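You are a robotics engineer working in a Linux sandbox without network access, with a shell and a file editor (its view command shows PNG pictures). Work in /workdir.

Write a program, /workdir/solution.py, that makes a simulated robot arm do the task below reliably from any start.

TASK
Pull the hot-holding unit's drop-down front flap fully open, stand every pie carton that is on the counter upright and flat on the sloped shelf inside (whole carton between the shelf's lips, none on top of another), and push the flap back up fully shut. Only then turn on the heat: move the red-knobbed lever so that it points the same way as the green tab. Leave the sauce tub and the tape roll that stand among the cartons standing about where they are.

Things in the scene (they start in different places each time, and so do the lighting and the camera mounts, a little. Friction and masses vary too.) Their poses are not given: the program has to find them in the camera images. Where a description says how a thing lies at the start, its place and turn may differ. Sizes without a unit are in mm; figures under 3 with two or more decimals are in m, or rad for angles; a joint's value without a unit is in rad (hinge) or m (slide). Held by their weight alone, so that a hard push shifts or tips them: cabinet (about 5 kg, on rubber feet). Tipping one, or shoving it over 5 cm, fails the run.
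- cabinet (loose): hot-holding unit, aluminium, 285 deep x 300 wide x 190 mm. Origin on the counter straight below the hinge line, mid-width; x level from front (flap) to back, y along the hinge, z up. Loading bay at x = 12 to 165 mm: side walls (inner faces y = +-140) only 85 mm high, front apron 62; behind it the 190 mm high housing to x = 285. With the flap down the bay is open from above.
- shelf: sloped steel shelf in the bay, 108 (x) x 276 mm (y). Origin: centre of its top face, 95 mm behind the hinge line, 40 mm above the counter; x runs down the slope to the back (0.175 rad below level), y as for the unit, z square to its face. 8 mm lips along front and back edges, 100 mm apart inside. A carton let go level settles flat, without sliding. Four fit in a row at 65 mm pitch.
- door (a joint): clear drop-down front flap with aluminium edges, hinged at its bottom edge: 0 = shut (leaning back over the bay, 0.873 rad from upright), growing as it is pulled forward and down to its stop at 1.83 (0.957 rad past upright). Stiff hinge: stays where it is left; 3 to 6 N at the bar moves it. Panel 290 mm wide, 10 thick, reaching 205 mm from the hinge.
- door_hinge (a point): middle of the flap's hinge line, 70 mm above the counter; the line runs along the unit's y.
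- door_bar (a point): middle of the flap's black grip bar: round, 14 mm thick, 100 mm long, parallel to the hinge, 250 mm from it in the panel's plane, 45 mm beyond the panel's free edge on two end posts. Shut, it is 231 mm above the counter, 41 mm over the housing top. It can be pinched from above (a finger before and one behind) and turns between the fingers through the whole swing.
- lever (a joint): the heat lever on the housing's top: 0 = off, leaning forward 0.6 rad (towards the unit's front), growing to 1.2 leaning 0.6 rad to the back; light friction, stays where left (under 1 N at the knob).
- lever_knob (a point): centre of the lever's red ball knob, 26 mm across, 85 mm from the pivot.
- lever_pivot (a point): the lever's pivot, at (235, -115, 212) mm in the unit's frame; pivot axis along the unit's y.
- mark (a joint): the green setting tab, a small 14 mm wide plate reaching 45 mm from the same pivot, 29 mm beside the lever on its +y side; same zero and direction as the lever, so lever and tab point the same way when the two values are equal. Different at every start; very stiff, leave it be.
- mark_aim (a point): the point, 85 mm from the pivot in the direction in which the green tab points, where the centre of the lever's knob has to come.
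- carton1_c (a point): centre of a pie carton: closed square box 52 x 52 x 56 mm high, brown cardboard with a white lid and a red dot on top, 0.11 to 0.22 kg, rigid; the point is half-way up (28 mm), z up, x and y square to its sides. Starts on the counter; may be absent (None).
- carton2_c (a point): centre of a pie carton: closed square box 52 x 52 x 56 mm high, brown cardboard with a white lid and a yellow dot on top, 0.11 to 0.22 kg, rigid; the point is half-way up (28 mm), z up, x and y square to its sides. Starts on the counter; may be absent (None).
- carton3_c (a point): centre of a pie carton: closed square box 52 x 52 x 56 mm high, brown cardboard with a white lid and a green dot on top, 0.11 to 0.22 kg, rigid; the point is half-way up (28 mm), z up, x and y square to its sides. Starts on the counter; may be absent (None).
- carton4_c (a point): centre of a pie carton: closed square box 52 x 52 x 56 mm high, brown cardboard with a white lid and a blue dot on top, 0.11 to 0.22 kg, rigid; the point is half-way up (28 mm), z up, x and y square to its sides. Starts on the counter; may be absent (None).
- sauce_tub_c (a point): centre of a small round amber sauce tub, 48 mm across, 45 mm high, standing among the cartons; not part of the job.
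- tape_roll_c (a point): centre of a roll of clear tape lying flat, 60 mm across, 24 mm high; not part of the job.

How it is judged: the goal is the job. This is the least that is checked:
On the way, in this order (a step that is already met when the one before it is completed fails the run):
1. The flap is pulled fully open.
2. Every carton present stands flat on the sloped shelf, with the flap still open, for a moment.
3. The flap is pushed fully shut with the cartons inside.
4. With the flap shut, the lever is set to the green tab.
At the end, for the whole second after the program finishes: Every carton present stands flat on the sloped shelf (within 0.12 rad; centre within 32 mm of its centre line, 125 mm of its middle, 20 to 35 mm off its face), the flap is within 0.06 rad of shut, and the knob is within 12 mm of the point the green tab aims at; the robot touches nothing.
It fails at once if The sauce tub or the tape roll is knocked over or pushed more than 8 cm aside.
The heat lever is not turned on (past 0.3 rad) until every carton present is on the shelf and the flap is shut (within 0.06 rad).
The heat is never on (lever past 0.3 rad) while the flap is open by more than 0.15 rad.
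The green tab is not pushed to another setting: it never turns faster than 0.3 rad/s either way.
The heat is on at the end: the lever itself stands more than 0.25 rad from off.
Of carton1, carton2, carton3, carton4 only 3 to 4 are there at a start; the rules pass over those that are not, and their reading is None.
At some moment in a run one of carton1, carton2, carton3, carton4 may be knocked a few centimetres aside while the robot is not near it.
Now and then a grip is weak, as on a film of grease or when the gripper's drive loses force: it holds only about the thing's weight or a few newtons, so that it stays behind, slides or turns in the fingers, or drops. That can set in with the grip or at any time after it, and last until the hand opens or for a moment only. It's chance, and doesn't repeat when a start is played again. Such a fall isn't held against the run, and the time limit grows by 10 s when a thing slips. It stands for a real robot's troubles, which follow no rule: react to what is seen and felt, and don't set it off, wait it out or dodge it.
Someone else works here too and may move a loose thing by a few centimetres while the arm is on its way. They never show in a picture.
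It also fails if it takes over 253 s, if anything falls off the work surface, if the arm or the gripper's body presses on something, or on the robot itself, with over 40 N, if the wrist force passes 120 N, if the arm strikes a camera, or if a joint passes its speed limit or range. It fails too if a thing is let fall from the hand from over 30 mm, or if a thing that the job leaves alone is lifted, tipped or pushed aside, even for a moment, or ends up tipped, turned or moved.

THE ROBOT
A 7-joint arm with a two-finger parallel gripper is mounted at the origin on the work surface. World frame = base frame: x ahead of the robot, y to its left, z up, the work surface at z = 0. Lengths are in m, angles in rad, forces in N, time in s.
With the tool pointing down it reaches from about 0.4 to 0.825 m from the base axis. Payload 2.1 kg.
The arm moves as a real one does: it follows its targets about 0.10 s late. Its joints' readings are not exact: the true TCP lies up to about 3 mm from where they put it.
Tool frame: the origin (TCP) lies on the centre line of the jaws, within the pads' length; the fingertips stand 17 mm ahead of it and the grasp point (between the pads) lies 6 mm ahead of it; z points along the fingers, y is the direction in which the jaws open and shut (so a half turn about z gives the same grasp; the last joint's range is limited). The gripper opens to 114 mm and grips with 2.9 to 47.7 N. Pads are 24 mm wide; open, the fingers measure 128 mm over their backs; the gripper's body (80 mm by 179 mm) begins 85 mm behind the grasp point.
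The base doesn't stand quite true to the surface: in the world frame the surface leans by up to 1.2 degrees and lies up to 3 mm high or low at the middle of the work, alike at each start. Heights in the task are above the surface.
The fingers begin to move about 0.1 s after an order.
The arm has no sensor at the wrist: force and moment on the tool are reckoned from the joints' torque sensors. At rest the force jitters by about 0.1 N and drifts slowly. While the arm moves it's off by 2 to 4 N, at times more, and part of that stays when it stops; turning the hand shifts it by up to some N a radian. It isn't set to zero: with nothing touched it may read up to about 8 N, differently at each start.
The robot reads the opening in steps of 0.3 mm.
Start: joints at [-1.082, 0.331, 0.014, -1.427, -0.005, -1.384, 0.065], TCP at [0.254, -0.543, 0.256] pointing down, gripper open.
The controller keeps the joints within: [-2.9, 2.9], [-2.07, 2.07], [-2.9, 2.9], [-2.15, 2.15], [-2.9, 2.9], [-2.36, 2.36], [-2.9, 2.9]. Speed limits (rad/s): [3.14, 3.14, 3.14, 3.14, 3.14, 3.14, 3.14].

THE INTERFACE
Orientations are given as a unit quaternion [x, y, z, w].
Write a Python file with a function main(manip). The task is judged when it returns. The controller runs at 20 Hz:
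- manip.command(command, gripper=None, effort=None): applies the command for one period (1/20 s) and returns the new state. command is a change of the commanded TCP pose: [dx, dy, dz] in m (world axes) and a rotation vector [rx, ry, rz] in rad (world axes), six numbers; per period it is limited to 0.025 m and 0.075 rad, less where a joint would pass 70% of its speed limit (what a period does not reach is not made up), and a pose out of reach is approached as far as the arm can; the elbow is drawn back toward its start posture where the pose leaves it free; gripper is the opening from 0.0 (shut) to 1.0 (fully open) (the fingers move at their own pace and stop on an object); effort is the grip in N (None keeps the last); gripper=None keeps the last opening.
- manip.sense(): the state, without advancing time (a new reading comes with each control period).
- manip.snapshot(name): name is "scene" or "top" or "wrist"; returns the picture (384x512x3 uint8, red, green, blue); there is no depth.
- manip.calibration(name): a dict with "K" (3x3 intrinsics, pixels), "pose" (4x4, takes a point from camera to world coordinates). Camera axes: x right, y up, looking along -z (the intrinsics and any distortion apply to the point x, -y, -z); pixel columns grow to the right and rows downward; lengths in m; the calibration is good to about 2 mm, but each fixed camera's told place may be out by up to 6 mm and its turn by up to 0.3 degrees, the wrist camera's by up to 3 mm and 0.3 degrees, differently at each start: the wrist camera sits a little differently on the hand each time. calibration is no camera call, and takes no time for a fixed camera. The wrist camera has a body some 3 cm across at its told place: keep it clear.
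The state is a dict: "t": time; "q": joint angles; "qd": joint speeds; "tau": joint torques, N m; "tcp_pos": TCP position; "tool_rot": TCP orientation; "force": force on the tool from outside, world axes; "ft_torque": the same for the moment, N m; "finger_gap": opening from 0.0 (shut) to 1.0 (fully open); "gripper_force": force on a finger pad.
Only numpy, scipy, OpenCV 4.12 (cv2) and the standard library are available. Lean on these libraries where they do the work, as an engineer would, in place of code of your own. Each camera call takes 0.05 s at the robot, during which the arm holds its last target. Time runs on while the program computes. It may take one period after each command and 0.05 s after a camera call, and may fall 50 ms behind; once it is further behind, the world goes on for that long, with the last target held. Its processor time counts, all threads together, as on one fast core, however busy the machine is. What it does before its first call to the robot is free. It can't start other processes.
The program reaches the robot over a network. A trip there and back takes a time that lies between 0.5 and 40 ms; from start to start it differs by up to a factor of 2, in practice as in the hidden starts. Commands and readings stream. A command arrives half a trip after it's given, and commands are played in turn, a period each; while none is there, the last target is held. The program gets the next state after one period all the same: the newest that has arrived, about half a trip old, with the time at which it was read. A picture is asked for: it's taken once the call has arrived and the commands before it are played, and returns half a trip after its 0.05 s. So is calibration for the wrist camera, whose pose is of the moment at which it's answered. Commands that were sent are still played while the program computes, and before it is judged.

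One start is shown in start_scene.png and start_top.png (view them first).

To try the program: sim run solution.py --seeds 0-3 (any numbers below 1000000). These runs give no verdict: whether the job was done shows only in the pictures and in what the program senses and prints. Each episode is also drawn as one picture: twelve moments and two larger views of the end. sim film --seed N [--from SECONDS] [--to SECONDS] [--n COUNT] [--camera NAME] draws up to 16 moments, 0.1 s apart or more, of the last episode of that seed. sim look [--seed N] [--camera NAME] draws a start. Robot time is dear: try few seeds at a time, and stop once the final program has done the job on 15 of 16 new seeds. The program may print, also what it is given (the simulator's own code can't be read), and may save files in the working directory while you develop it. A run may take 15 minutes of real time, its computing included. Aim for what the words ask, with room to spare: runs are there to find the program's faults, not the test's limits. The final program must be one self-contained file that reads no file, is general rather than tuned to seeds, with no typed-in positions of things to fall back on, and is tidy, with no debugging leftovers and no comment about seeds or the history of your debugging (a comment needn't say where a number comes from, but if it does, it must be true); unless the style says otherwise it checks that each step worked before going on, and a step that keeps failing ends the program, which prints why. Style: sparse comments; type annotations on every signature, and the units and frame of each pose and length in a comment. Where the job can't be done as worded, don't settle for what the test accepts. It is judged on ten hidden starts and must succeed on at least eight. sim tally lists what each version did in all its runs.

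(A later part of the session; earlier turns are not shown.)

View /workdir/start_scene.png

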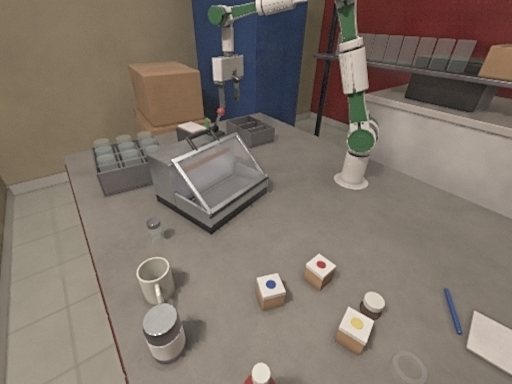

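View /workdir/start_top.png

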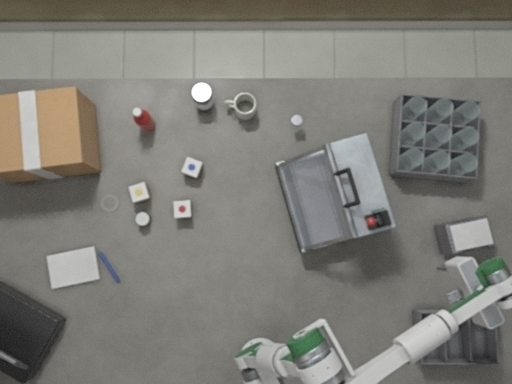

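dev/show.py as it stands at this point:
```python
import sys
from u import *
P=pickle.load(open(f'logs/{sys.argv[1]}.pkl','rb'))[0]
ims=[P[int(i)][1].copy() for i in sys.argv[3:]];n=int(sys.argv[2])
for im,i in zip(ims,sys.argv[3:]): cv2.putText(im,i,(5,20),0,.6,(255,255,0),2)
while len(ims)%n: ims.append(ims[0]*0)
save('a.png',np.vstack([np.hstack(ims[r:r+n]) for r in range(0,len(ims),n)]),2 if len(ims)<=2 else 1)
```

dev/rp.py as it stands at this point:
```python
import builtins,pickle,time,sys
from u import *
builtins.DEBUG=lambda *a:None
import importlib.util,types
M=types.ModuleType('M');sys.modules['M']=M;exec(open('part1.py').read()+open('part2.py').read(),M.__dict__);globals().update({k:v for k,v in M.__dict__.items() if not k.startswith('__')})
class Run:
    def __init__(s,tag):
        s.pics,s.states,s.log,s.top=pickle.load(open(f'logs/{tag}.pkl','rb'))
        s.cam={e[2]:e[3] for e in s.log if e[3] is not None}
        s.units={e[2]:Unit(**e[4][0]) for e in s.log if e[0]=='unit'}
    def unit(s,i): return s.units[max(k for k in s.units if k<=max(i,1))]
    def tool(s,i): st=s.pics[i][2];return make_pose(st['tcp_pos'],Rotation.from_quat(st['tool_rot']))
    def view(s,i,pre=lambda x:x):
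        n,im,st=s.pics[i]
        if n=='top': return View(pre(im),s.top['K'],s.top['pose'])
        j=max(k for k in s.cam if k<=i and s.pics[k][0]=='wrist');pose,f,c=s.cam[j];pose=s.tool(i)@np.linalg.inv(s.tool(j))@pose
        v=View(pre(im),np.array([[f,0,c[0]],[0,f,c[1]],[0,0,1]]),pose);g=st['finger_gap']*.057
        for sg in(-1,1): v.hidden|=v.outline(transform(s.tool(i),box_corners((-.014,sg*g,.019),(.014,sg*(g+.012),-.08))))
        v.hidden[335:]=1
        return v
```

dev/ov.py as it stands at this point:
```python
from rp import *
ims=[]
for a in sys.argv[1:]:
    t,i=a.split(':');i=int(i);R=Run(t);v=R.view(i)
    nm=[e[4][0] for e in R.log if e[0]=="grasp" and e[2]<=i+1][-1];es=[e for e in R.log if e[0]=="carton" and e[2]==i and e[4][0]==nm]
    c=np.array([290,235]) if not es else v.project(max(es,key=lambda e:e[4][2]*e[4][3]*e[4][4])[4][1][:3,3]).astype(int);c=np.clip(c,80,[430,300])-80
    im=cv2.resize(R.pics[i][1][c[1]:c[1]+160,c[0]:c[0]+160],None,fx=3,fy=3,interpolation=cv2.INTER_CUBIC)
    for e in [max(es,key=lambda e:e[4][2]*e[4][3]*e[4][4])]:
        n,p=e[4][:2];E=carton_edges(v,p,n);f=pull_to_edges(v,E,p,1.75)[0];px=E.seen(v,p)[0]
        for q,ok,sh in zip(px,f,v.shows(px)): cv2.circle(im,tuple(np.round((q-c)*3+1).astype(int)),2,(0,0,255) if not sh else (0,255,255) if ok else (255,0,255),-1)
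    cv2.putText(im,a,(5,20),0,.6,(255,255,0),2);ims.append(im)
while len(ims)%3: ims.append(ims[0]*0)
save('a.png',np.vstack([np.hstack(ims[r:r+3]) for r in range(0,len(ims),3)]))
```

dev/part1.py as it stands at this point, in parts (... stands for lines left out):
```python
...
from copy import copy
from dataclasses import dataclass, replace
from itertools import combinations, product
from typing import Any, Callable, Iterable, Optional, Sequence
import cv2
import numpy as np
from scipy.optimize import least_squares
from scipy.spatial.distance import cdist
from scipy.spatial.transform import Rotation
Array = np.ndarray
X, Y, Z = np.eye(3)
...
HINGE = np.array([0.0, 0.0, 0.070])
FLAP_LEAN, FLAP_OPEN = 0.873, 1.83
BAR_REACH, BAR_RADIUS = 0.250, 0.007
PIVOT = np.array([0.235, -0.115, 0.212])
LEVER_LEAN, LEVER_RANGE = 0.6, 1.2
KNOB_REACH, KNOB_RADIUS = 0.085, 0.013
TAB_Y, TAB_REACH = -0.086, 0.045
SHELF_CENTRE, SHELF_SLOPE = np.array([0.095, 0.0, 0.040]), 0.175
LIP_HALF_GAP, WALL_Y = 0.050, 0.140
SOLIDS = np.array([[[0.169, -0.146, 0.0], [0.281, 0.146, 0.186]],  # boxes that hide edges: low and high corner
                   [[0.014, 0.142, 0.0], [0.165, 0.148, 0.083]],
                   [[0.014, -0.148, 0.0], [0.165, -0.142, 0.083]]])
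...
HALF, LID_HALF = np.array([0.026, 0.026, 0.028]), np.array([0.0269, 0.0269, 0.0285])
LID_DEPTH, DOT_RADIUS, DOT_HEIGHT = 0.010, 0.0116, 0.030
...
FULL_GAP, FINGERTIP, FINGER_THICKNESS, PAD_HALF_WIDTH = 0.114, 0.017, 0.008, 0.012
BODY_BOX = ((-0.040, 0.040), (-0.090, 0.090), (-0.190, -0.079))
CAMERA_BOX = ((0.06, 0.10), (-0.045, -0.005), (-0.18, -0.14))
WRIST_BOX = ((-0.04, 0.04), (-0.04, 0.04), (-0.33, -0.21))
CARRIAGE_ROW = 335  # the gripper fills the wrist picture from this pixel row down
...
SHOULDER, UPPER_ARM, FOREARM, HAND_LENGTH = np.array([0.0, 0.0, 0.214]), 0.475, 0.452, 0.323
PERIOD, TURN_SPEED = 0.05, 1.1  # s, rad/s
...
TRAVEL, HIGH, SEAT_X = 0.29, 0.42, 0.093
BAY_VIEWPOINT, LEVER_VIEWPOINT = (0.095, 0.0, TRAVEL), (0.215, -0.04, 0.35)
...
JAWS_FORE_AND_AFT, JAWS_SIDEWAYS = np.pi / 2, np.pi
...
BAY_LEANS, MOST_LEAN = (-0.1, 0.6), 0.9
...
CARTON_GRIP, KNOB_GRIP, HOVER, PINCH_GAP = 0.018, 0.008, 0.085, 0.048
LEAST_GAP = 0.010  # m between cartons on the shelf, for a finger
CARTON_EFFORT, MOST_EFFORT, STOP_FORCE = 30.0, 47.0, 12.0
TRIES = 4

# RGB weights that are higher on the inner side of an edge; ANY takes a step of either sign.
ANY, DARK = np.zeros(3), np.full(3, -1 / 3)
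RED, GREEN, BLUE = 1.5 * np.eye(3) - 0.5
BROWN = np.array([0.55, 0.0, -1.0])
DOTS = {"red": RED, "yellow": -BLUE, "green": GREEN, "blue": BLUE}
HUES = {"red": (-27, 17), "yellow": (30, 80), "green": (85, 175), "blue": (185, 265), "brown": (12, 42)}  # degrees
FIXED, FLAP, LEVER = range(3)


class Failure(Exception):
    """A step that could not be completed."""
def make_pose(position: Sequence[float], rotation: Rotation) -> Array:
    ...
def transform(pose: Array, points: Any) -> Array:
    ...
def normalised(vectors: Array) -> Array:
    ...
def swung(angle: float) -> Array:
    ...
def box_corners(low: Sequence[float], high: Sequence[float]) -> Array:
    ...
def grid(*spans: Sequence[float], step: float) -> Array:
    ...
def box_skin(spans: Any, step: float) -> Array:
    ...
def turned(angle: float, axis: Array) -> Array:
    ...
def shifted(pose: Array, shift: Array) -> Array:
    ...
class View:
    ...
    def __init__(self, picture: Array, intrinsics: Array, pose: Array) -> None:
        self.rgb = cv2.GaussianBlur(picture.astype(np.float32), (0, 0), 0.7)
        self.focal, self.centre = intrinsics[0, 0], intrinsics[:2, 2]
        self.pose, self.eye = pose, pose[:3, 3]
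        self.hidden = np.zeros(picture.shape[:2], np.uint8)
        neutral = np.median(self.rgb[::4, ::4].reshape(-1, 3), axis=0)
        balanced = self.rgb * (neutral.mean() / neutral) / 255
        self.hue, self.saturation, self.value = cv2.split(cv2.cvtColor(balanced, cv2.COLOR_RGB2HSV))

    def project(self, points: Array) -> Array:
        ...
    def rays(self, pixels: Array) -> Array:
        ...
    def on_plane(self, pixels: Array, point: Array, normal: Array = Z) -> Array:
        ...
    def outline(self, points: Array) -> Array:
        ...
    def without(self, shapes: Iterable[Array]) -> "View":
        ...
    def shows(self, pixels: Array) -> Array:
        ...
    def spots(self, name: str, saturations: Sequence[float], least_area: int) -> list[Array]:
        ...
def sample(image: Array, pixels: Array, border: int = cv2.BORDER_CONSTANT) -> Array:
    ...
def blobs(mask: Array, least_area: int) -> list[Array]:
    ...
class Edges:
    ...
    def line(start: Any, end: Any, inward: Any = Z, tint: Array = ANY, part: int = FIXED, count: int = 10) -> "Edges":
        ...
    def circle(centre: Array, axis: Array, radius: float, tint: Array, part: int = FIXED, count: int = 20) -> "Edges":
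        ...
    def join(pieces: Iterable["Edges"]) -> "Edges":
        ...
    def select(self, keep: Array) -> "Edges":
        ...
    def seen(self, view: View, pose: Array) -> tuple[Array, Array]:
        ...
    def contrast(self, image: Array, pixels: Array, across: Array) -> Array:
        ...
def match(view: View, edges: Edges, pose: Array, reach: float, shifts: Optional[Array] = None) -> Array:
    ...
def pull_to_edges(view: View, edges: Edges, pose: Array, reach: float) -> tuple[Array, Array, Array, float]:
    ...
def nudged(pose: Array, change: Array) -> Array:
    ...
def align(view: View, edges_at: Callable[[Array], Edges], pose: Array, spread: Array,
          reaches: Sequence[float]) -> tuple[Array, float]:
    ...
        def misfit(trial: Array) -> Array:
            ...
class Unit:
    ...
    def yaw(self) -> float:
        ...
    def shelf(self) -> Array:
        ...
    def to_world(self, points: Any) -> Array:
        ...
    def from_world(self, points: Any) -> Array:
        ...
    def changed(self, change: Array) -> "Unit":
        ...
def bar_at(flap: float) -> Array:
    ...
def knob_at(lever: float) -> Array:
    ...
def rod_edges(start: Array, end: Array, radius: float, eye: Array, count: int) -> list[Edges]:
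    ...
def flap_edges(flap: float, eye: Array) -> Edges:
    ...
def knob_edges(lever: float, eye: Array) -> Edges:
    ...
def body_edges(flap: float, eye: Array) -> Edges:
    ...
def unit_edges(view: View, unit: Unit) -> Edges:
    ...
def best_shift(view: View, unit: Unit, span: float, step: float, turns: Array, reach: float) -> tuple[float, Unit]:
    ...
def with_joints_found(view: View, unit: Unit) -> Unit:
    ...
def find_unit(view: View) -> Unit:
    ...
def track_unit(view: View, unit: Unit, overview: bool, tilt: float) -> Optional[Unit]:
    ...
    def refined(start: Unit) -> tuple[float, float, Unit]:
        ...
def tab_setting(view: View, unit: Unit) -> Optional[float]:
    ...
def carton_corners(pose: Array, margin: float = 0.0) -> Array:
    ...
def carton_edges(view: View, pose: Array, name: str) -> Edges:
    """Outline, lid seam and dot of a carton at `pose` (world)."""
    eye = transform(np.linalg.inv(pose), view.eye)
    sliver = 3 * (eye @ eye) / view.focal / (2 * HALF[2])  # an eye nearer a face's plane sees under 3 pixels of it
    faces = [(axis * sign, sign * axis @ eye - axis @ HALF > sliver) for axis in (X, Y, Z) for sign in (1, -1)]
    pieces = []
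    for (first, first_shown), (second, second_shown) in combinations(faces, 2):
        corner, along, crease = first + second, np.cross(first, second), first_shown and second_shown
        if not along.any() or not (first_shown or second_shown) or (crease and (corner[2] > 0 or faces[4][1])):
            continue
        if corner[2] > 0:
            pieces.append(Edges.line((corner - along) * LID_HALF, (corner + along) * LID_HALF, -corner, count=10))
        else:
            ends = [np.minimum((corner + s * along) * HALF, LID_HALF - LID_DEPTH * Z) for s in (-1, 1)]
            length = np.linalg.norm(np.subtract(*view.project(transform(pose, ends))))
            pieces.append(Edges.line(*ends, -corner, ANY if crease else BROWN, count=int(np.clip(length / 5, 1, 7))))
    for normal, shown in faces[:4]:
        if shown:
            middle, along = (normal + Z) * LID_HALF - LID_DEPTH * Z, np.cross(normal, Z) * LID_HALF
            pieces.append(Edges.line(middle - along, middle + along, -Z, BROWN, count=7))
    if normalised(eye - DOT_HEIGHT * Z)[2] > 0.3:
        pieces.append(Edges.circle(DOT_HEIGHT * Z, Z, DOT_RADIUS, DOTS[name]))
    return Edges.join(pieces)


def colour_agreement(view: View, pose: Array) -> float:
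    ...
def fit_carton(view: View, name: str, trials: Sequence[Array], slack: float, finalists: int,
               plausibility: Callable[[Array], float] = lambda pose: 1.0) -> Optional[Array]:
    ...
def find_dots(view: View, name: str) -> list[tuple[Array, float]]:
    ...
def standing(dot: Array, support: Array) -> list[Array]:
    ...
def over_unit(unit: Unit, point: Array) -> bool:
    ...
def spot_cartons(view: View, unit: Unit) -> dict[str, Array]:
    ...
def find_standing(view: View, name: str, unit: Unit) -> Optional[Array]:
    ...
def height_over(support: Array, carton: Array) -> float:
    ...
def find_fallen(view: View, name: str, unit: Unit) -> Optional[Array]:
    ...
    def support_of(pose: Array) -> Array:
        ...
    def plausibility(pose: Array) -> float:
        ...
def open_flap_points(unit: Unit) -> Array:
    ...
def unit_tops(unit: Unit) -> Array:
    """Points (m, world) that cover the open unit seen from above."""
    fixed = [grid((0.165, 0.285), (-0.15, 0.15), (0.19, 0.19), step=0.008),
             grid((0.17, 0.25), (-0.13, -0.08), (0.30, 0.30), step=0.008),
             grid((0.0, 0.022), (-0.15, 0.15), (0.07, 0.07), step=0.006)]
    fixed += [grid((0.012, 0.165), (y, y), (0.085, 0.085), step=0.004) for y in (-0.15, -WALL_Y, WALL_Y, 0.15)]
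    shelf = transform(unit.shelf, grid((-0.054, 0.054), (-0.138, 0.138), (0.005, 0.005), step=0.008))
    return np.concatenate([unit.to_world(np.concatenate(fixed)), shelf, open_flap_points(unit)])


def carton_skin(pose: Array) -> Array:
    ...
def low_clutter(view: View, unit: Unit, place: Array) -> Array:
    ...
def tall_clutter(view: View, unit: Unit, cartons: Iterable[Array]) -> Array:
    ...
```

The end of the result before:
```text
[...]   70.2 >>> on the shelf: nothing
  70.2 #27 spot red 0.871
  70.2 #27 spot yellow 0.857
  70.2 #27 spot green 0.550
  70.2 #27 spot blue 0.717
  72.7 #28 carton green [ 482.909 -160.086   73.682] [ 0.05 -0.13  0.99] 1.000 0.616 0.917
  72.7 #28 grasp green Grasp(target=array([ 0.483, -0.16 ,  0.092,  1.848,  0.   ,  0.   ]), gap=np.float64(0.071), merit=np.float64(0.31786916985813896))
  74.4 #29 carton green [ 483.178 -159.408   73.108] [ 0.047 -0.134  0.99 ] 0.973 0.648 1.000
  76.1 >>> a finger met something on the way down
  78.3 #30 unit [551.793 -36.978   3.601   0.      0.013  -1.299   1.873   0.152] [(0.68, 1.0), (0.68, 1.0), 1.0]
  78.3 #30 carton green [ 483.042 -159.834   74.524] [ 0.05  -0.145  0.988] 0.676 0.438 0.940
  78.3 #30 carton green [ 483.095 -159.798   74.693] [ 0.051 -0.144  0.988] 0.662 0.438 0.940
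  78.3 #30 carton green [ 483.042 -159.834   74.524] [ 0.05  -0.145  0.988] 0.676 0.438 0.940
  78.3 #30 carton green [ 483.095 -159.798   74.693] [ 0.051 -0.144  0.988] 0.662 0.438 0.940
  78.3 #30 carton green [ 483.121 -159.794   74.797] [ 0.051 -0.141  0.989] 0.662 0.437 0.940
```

```bash
cd /workdir/dev && python3 show.py 3e5f15 3 4 10 12 13 9 2
```

View /workdir/dev/a.png

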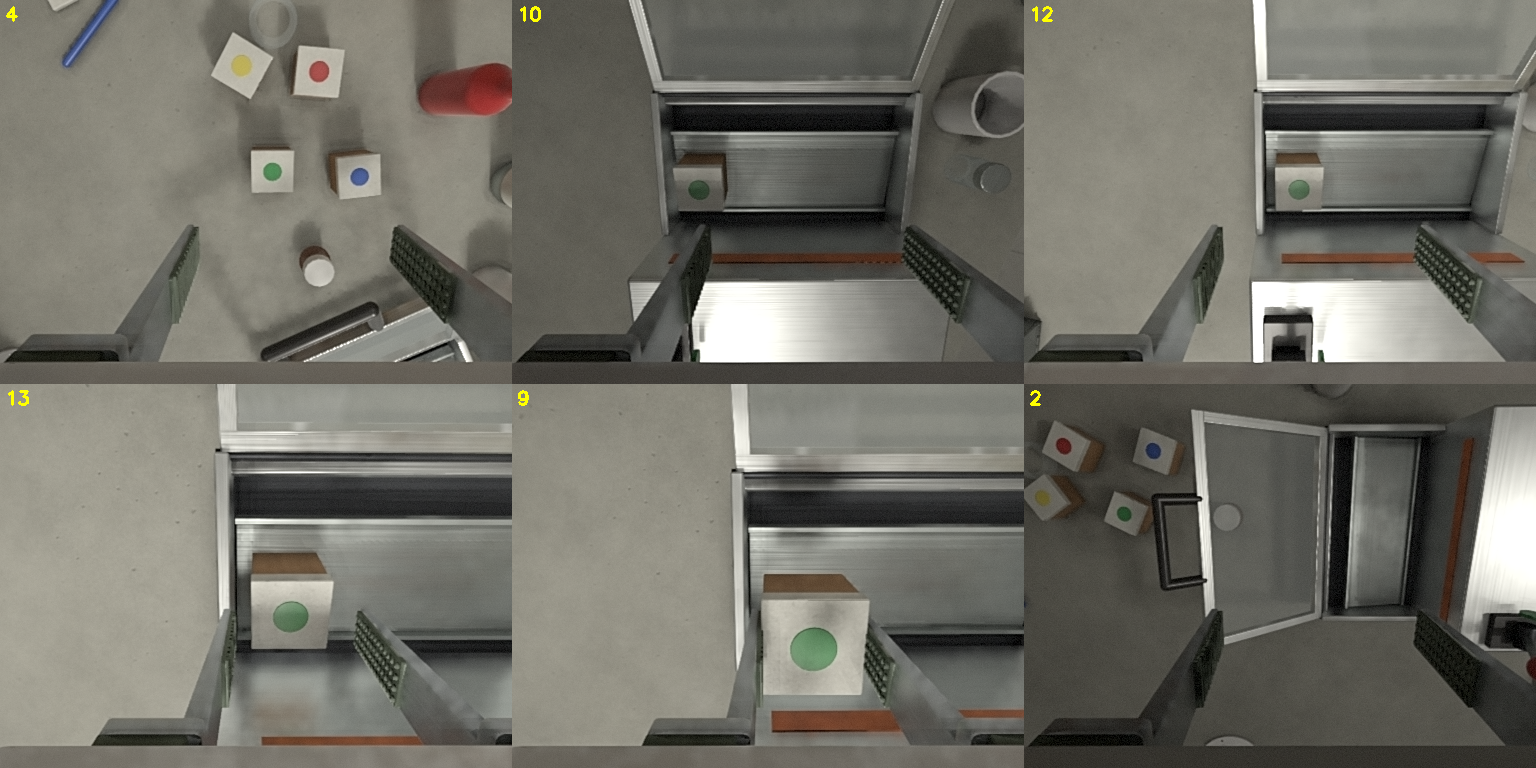

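```bash
cd /workdir/dev && cp part1.py part1_v2.py && cp part2.py part2_v2.py && cat > t11.py <<'E'
from rp import *
import glob,os
for f in sorted(glob.glob('logs/*.pkl')):
    P=pickle.load(open(f,'rb'))[0]
    m=[np.median(p[1][::4,::4]) for p in P if p[0]=='wrist'];t=[np.median(p[1][::4,::4]) for p in P if p[0]=='top']
    print(os.path.basename(f),len(P),np.percentile(m,[0,10,50,90,100]),np.round(t[:2]))
E
python3 t11.py; grep -v drag logs/8840eb.txt | grep -e '>>>' -e grasp -e down -e held| cut -c1-190 | head -90
```

```bash
cd /workdir/dev && grep -v drag logs/5b751d.txt | grep -e '>>>' -e grasp -e down -e held| cut -c1-190 | head -90
```

```text
01f863.pkl 40 [112.  115.3 123.  135.  140. ] [130. 128.]
0b89ad.pkl 43 [114. 116. 120. 131. 139.] [131. 128.]
199f29.pkl 72 [127.  131.  141.  146.1 148. ] [110. 106.]
2871f3.pkl 30 [106.  110.  115.  128.6 132. ] [127. 123.]
3e5f15.pkl 40 [ 72.  84. 120. 142. 142.] [127. 126.]
5b751d.pkl 38 [105.  107.6 113.  121.4 127. ] [112. 108.]
6a859c.pkl 40 [111.  112.6 120.  126.7 128. ] [129. 126.]
7eaaa6.pkl 34 [113.  118.7 125.5 138.  142. ] [112. 111.]
7f46b0.pkl 51 [107. 115. 125. 137. 145.] [117. 114.]
8840eb.pkl 48 [ 97.  122.  125.  131.8 135. ] [113. 111.]
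973513.pkl 51 [122.  124.  127.5 143.9 147. ] [125. 121.]
a7a924.pkl 40 [115.  118.3 126.  135.  139. ] [135. 132.]
c0d237.pkl 32 [116. 117. 120. 135. 145.] [116. 113.]
f3bdb0.pkl 41 [126.  128.4 133.  140.2 145. ] [120. 117.]
   4.5 >>> flap at 0.101 rad
  17.9 >>> flap at 1.836 rad
  21.9 #4 grasp green Grasp(target=array([0.579, 0.257, 0.04 , 1.518, 0.   , 0.   ]), gap=np.float64(0.078), merit=np.float64(0.9801623267308751))
  27.3 #7 held (array([ 0.107,  0.764, 17.858]), array([ 0.025,  0.007, -1.   ])) 0.052 29.997
  31.6 #8 held (array([-2.097,  0.398, 19.495]), array([ 0.09 ,  0.009, -0.996])) 0.052 29.996
  39.1 >>> on the shelf: green
  42.5 #12 grasp red Grasp(target=array([0.498, 0.218, 0.04 , 1.781, 0.   , 0.   ]), gap=np.float64(0.078), merit=np.float64(0.9907175264464422))
  48.6 #15 held (array([ 0.436, -0.245, 17.203]), array([ 0.024,  0.017, -1.   ])) 0.052 29.996
  49.6 >>> INJECT drop at [-0.287  0.126  0.241]
  51.0 >>> the red carton fell from the hand
  53.0 >>> on the shelf: green
  62.1 >>> the red carton has turned up in another place
  64.9 #22 grasp red Grasp(target=array([0.562, 0.235, 0.042, 0.21 , 0.   , 0.   ]), gap=np.float64(0.078), merit=np.float64(-1.1124653173257708))
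  72.2 #25 held False 0.052 29.898
  73.9 >>> the red carton did not come up firmly in the hand
  78.3 #27 grasp red Grasp(target=array([ 0.558,  0.238,  0.058,  0.218, -0.2  ,  0.   ]), gap=np.float64(0.078), merit=np.float64(-1.0718025894156813))
  85.5 #30 held (array([-1.255,  1.019, 25.513]), array([ 0.983, -0.05 ,  0.175])) 0.052 29.691
  85.5 #30 down [ 0.494  0.22   0.05  -0.524 -0.176  0.   ] 0.003
  98.3 #32 grasp red Grasp(target=array([0.501, 0.219, 0.042, 1.076, 0.2  , 0.   ]), gap=np.float64(0.082), merit=np.float64(-1.0350688862035995))
 104.6 #35 held (array([-0.544, -0.305, 17.338]), array([-0.021,  1.   ,  0.004])) 0.056 29.963
 104.6 #35 down [0.497 0.222 0.042 1.571 0.184 0.   ] 0.002
 114.8 #37 grasp red Grasp(target=array([0.495, 0.237, 0.057, 1.56 , 0.6  , 0.   ]), gap=np.float64(0.082), merit=np.float64(-0.9940740618328331))
 118.5 >>> the red carton is not where the grasp was planned
 122.1 #40 grasp red Grasp(target=array([0.495, 0.237, 0.054, 1.561, 0.6  , 0.   ]), gap=np.float64(0.082), merit=np.float64(-0.9953815694576436))
 125.8 >>> the red carton is not where the grasp was planned
 129.2 #43 grasp red Grasp(target=array([0.497, 0.223, 0.044, 1.56 , 0.   , 0.   ]), gap=np.float64(0.082), merit=np.float64(-1.0186246514696076))
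 135.1 #46 held (array([-1.393,  0.001, 19.603]), array([-0.007,  1.   , -0.008])) 0.056 29.876
 135.1 #46 down [ 0.497  0.22   0.044  1.571 -0.002  0.   ] 0.029
 143.1 >>> stopped: the red carton could not be stood on the shelf
```

```text
   4.5 >>> flap at 0.046 rad
  17.3 >>> flap at 1.832 rad
  20.7 #4 grasp red Grasp(target=array([0.439, 0.302, 0.04 , 1.501, 0.   , 0.   ]), gap=np.float64(0.078), merit=np.float64(0.9803021615740181))
  23.1 >>> the red carton is not where the grasp was planned
  25.2 #7 grasp yellow Grasp(target=array([0.419, 0.216, 0.042, 1.238, 0.   , 0.   ]), gap=np.float64(0.078), merit=np.float64(0.9697760743932989))
  31.0 #10 held (array([ 0.265, -0.73 , 17.361]), array([ 0.035, -0.008, -0.999])) 0.052 29.982
  32.5 >>> INJECT drop at [-0.258  0.046  0.3  ]
  33.9 >>> the yellow carton fell from the hand
  36.2 >>> on the shelf: nothing
  38.2 #13 grasp yellow Grasp(target=array([ 0.563, -0.219,  0.087, -1.14 , -0.8  ,  0.   ]), gap=np.float64(0.078), merit=np.float64(-1.1252886737450631))
  49.2 #16 held (array([-3.313,  0.745, 22.788]), array([-0.819,  0.021,  0.573])) 0.052 29.856
  49.2 #16 down [ 0.434  0.217  0.042 -0.     0.61   0.   ] 0.028
  64.6 #18 grasp yellow Grasp(target=array([0.426, 0.237, 0.054, 1.54 , 0.8  , 0.   ]), gap=np.float64(0.082), merit=np.float64(-1.0181232237991344))
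  68.2 >>> the yellow carton is not where the grasp was planned
  72.5 #21 grasp yellow Grasp(target=array([ 0.427,  0.212,  0.044,  1.577, -0.2  ,  0.   ]), gap=np.float64(0.082), merit=np.float64(-1.0367567332909922))
  79.0 #24 held (array([-3.229, -0.906, 12.801]), array([ 0.018, -0.998, -0.065])) 0.056 29.717
  80.8 >>> the yellow carton did not come up firmly in the hand
  84.1 #26 grasp yellow Grasp(target=array([ 0.424,  0.217,  0.058,  1.531, -0.2  ,  0.   ]), gap=np.float64(0.082), merit=np.float64(-1.0310544974917903))
  86.5 >>> the yellow carton is not where the grasp was planned
  89.1 #29 grasp yellow Grasp(target=array([ 0.424,  0.217,  0.06 ,  1.541, -0.2  ,  0.   ]), gap=np.float64(0.082), merit=np.float64(-1.0363415288551425))
  91.5 >>> the yellow carton is not where the grasp was planned
  94.0 #32 grasp yellow Grasp(target=array([ 0.424,  0.217,  0.061,  1.547, -0.2  ,  0.   ]), gap=np.float64(0.082), merit=np.float64(-1.0403433627559224))
  96.3 >>> the yellow carton is not where the grasp was planned
  98.9 #35 grasp yellow Grasp(target=array([ 0.424,  0.217,  0.059,  1.538, -0.2  ,  0.   ]), gap=np.float64(0.082), merit=np.float64(-1.03061194812473))
 101.4 >>> the yellow carton is not where the grasp was planned
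 101.4 >>> stopped: the yellow carton could not be stood on the shelf
```

```bash
cd /workdir/dev && python3 ov.py 5b751d:18 5b751d:19 5b751d:23 5b751d:26 5b751d:27 8840eb:22 8840eb:24 8840eb:37 8840eb:38
```

View /workdir/dev/a.png

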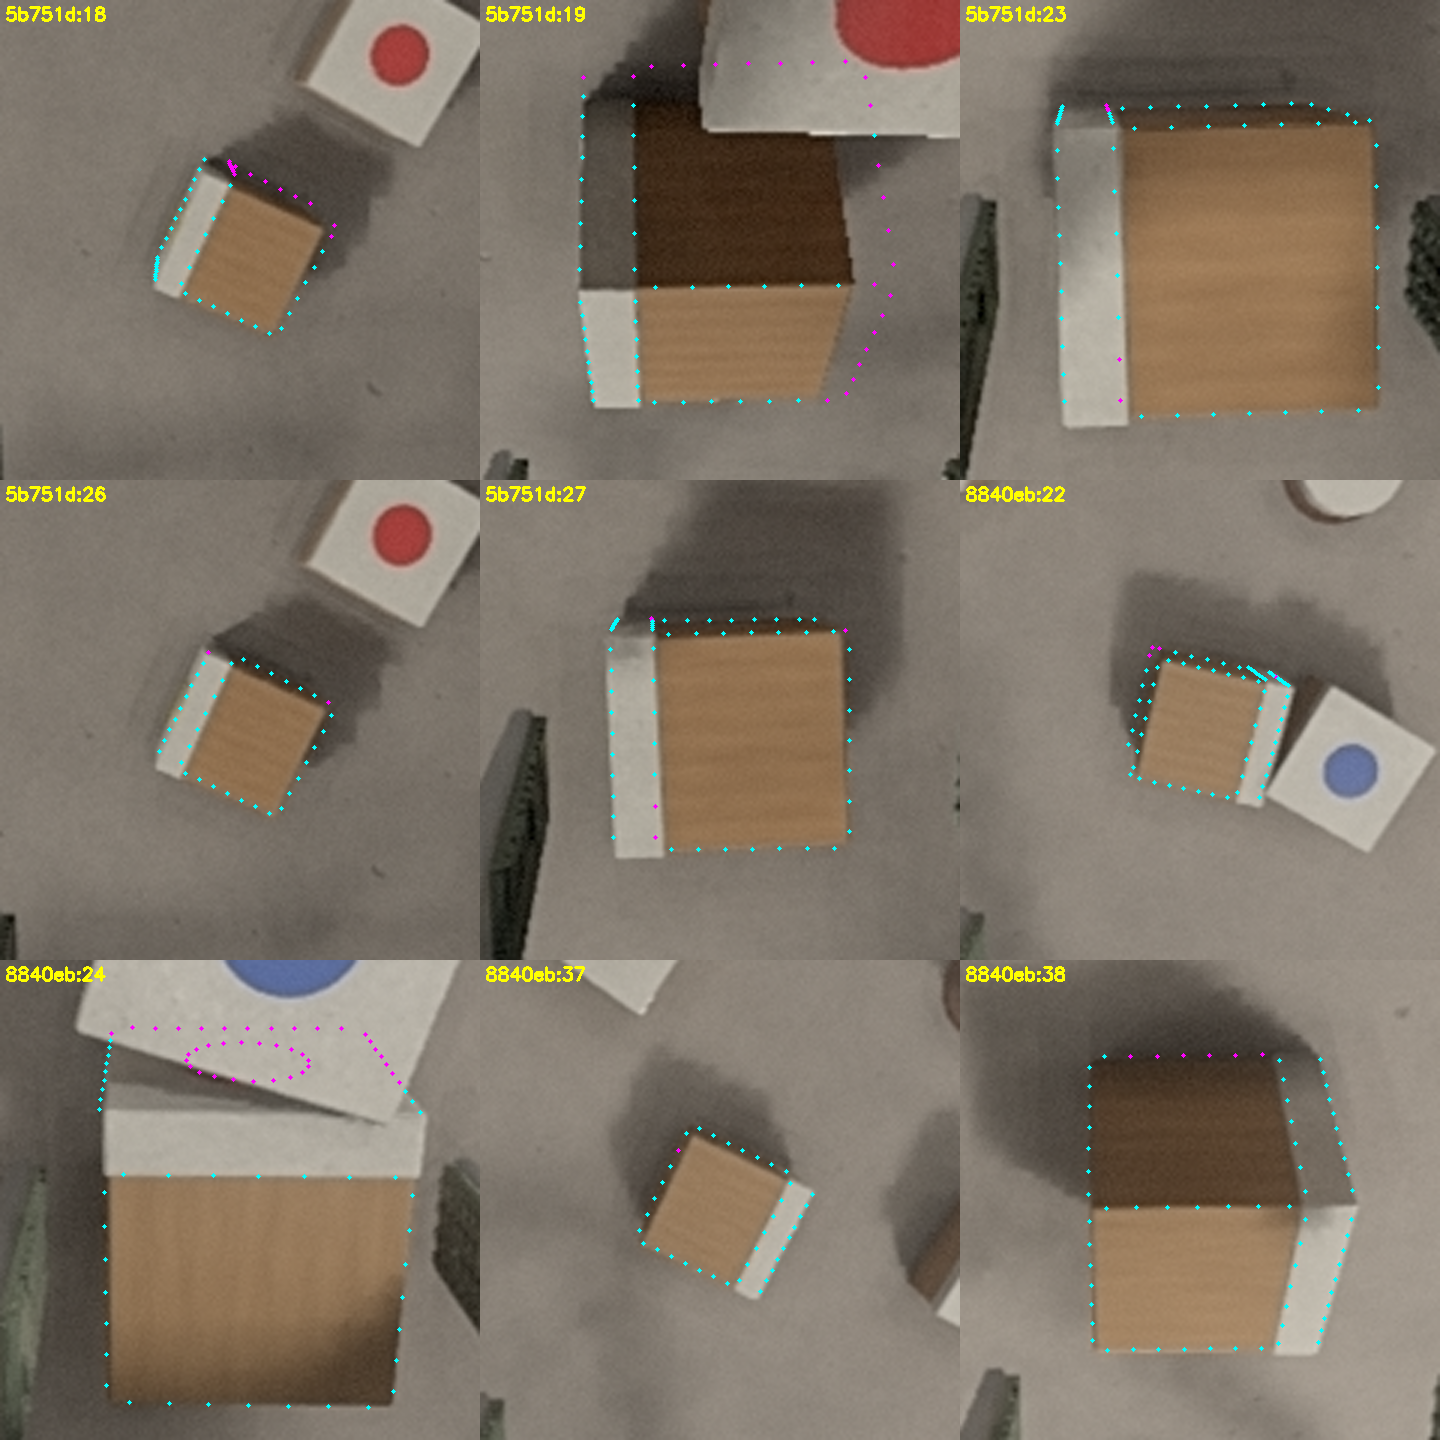

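```bash
cd /workdir/dev && python3 - <<'E'
s=open('part1.py').read()
def rep(a,b):
    global s
    assert s.count(a)==1,(s.count(a),a); s=s.replace(a,b)
rep('''        self.rgb = cv2.GaussianBlur(picture.astype(np.float32), (0, 0), 0.7)
''','''        smooth = cv2.GaussianBlur(picture.astype(np.float32), (0, 0), 0.7)
''')
rep('''        neutral = np.median(self.rgb[::4, ::4].reshape(-1, 3), axis=0)
        balanced = self.rgb * (neutral.mean() / neutral) / 255
''','''        neutral = np.median(smooth[::4, ::4].reshape(-1, 3), axis=0)
        self.rgb = smooth * (125 / neutral.mean())  # glare from the steel darkens the exposure
        balanced = smooth * (neutral.mean() / neutral) / 255
''')
rep('''BROWN = np.array([0.55, 0.0, -1.0])
''','''BROWN, LIT_BROWN = np.array([0.55, 0.0, -1.0]), np.array([1.0, 0.0, -0.65])
''')
old=s[s.index("        if corner[2] > 0:\n            pieces.append(Edges.line((corner - along)"):s.index("    if normalised(eye - DOT_HEIGHT * Z)[2] > 0.3:")]
rep(old,'''        if corner[2] > 0:
            pieces.append(edge((corner - along) * LID_HALF, (corner + along) * LID_HALF, -corner, ANY, 10))
        else:
            ends = [np.minimum((corner + s * along) * HALF, LID_HALF - LID_DEPTH * Z) for s in (-1, 1)]
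            lit = pose[2, :3] @ (first if first_shown else second) > 0.8
            pieces.append(edge(*ends, -corner, ANY if crease else LIT_BROWN if lit else BROWN, 7))
    for normal, shown in faces[:4]:
        if shown:
            middle, along = (normal + Z) * LID_HALF - LID_DEPTH * Z, np.cross(normal, Z) * LID_HALF
            pieces.append(edge(middle - along, middle + along, -Z, BROWN, 7))
''')
rep('''    """Outline, lid seam and dot of a carton at `pose` (world)."""
    eye =''','''    """Outline, lid seam and dot of a carton at `pose` (world)."""
    def edge(start: Array, end: Array, inward: Array, tint: Array, most: int) -> Edges:
        pixels = np.linalg.norm(np.subtract(*view.project(transform(pose, [start, end]))))
        return Edges.line(start, end, inward, tint, count=int(np.clip(pixels * most / 35, 1, most)))

    eye =''')
rep('''    fixed += [grid((0.012, 0.165), (y, y), (0.085, 0.085), step=0.004) for y in (-0.15, -WALL_Y, WALL_Y, 0.15)]
''','''    fixed += [grid((0.012, 0.165), (side * WALL_Y, side * 0.15), (0.085, 0.085), step=0.004) for side in (-1, 1)]
''')
open('part1.py','w').write(s)
E
cat > t12.py <<'E'
from rp import *
last=[];builtins.DEBUG=lambda k,v,*a: last.append(a) if k=='carton' else None
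for tag,n,ii in (('5b751d','yellow',(18,19,21,22,23,26,27,29,30,32,33)),('8840eb','red',(21,22,23,24,27,28,32,33,34,37,38,40,41,43,44,45))):
    R=Run(tag)
    for i in ii:
        v=R.view(i);u=R.unit(i);oth={}
        for e in R.log:
            if e[0]=='carton' and e[2]<=i and e[4][0]!=n and e[4][2]>.9: oth[e[4][0]]=e[4][1]
        v=v.without([carton_corners(p,.003) for p in oth.values()])
        last.clear();t0=time.time();p=find_fallen(v,n,u)
        if p is None: print(tag,i,None,[np.round(l[2:],2) for l in last][:3]);continue
        l=[l for l in last if l[1] is p][0];q=np.linalg.inv(u.pose)@p
        print(tag,i,np.round(q[:3,3]*1e3,1),np.round(q[2,:3],2),np.round(q[:2,2],2),np.round(l[2:],2),round(time.time()-t0,2))
E
python3 t12.py
```

```text
5b751d 18 [-342.9   80.9   23.4] [-1.   -0.01  0.  ] [-0.42 -0.91] [1.   0.72 1.  ] 0.5
5b751d 19 [-342.7   76.2   28.8] [-1.   -0.    0.03] [-0.45 -0.89] [0.89 0.54 1.  ] 0.49
5b751d 21 [-343.6   80.3   28.2] [-1.   -0.01 -0.04] [-0.41 -0.91] [0.98 0.64 1.  ] 0.49
5b751d 22 [-343.7   77.5   26.1] [-1.    0.02  0.03] [-0.43 -0.9 ] [0.84 0.53 1.  ] 0.36
5b751d 23 [-344.8   77.3   27.5] [-1.   -0.02  0.03] [-0.41 -0.91] [0.85 0.43 1.  ] 0.35
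5b751d 26 [-344.4   79.    30.2] [-1.   -0.   -0.01] [-0.42 -0.91] [0.97 0.69 1.  ] 0.34
5b751d 27 [-344.3   77.9   27. ] [-1.   -0.01 -0.01] [-0.41 -0.91] [0.9  0.58 1.  ] 0.37
5b751d 29 [-344.7   78.8   31.6] [-1. -0. -0.] [-0.41 -0.91] [0.97 0.69 1.  ] 0.35
5b751d 30 [-344.4   77.7   27.7] [-1.   -0.01 -0.01] [-0.4  -0.92] [0.88 0.58 1.  ] 0.36
5b751d 32 [-344.6   79.1   29.9] [-1.   -0.01 -0.01] [-0.42 -0.91] [0.97 0.69 1.  ] 0.34
5b751d 33 [-344.4   77.6   27.5] [-1.   -0.01  0.  ] [-0.41 -0.91] [0.94 0.59 1.  ] 0.37
8840eb 21 None []
8840eb 22 None [array([0.36, 0.13, 0.68])]
8840eb 23 [-279.7  192.8   23.6] [-1.    0.    0.04] [0.22 0.98] [0.81 0.44 1.  ] 0.3
8840eb 24 None [array([0.68, 0.41, 1.  ]), array([0.67, 0.42, 1.  ]), array([0.57, 0.31, 1.  ])]
8840eb 27 None [array([0.72, 0.33, 0.99]), array([0.72, 0.33, 0.99]), array([0.74, 0.33, 0.99])]
8840eb 28 [-278.7  194.    24.2] [-1.   -0.01  0.02] [0.2  0.98] [0.88 0.47 1.  ] 0.33
8840eb 32 [-288.4  128.    23.4] [-1.   -0.01 -0.01] [0.81 0.59] [1.   0.62 1.  ] 0.33
8840eb 33 [-288.5  125.    24.6] [-1.   -0.03 -0.02] [0.81 0.59] [0.86 0.39 1.  ] 0.39
8840eb 34 [-288.3  125.3   24.7] [-1.    0.01 -0.02] [0.8 0.6] [0.96 0.39 1.  ] 0.37
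8840eb 37 [-293.   129.3   23.6] [-1.    0.    0.01] [0.43 0.9 ] [1.   0.67 1.  ] 0.32
8840eb 38 [-292.1  127.    26.1] [-1.   -0.   -0.01] [0.42 0.91] [0.9  0.46 1.  ] 0.34
8840eb 40 [-293.   129.1   24.5] [-1.   -0.    0.01] [0.43 0.9 ] [1.   0.67 1.  ] 0.32
8840eb 41 [-290.9  126.9   25.3] [-1.   -0.01 -0.01] [0.42 0.91] [0.91 0.46 1.  ] 0.33
8840eb 43 [-293.   129.1   23.7] [-1.    0.    0.01] [0.43 0.9 ] [1.   0.67 1.  ] 0.32
8840eb 44 [-292.9  127.6   24. ] [-1.    0.   -0.01] [0.42 0.91] [0.88 0.47 1.  ] 0.36
8840eb 45 None [array([0.65, 0.28, 1.  ]), array([0.19, 0.16, 0.57]), array([0.19, 0.11, 0.67])]
```

```bash
cd /workdir/dev && cat > t13.py <<'E'
from rp import *
last=[];builtins.DEBUG=lambda k,v,*a: last.append(a) if k=='carton' else None
ims=[]
for a in sys.argv[1:]:
    tag,n,i=a.split(':');i=int(i);R=Run(tag)
    v=R.view(i);u=R.unit(i);oth={}
    for e in R.log:
        if e[0]=='carton' and e[2]<=i and e[4][0]!=n and e[4][2]>.9: oth[e[4][0]]=e[4][1]
    for k in oth:
        p=find_standing(v,k,u)
        if p is not None: oth[k]=p
    v=v.without([carton_corners(p,.003) for p in oth.values()])
    last.clear();p=find_fallen(v,n,u);print(a,p is not None,[np.round(l[2:],2) for l in last][:3],[len(s) for s in v.spots('brown',(.25,.38),300)])
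    im=R.pics[i][1].copy();im[v.hidden>0]//=2
    if last:
        p=max(last,key=lambda l:l[2]*l[3]*l[4])[1];c=np.clip(v.project(p[:3,3]).astype(int),80,[430,300])-80
        im=cv2.resize(im[c[1]:c[1]+160,c[0]:c[0]+160],None,fx=3,fy=3,interpolation=cv2.INTER_CUBIC)
        E=carton_edges(v,p,n);f=pull_to_edges(v,E,p,1.75)[0];px=E.seen(v,p)[0]
        for q,ok,sh in zip(px,f,v.shows(px)): cv2.circle(im,tuple(np.round((q-c)*3+1).astype(int)),2,(0,0,255) if not sh else (0,255,255) if ok else (255,0,255),-1)
    else: im=cv2.resize(im,(480,480))
    cv2.putText(im,a,(5,20),0,.6,(255,255,0),2);ims.append(im)
while len(ims)%3: ims.append(ims[0]*0)
save('a.png',np.vstack([np.hstack(ims[r:r+3]) for r in range(0,len(ims),3)]))
E
python3 t13.py 8840eb:red:{21,22,24,27,45,33}
```

```text
8840eb:red:21 False [] [2230, 4588, 1726, 1928]
8840eb:red:22 False [array([0.36, 0.13, 0.68])] [1055]
8840eb:red:24 True [array([0.74, 0.41, 1.  ]), array([0.74, 0.41, 1.  ]), array([0.74, 0.4 , 1.  ])] [7066]
8840eb:red:27 False [array([0.72, 0.33, 0.99]), array([0.72, 0.33, 0.99]), array([0.74, 0.33, 0.99])] [1205]
8840eb:red:45 False [array([0.65, 0.28, 1.  ]), array([0.19, 0.16, 0.57]), array([0.19, 0.11, 0.67])] [7787]
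8840eb:red:33 True [array([0.83, 0.38, 1.  ]), array([0.79, 0.38, 1.  ]), array([0.6 , 0.23, 1.  ])] [6018]
```

View /workdir/dev/a.png

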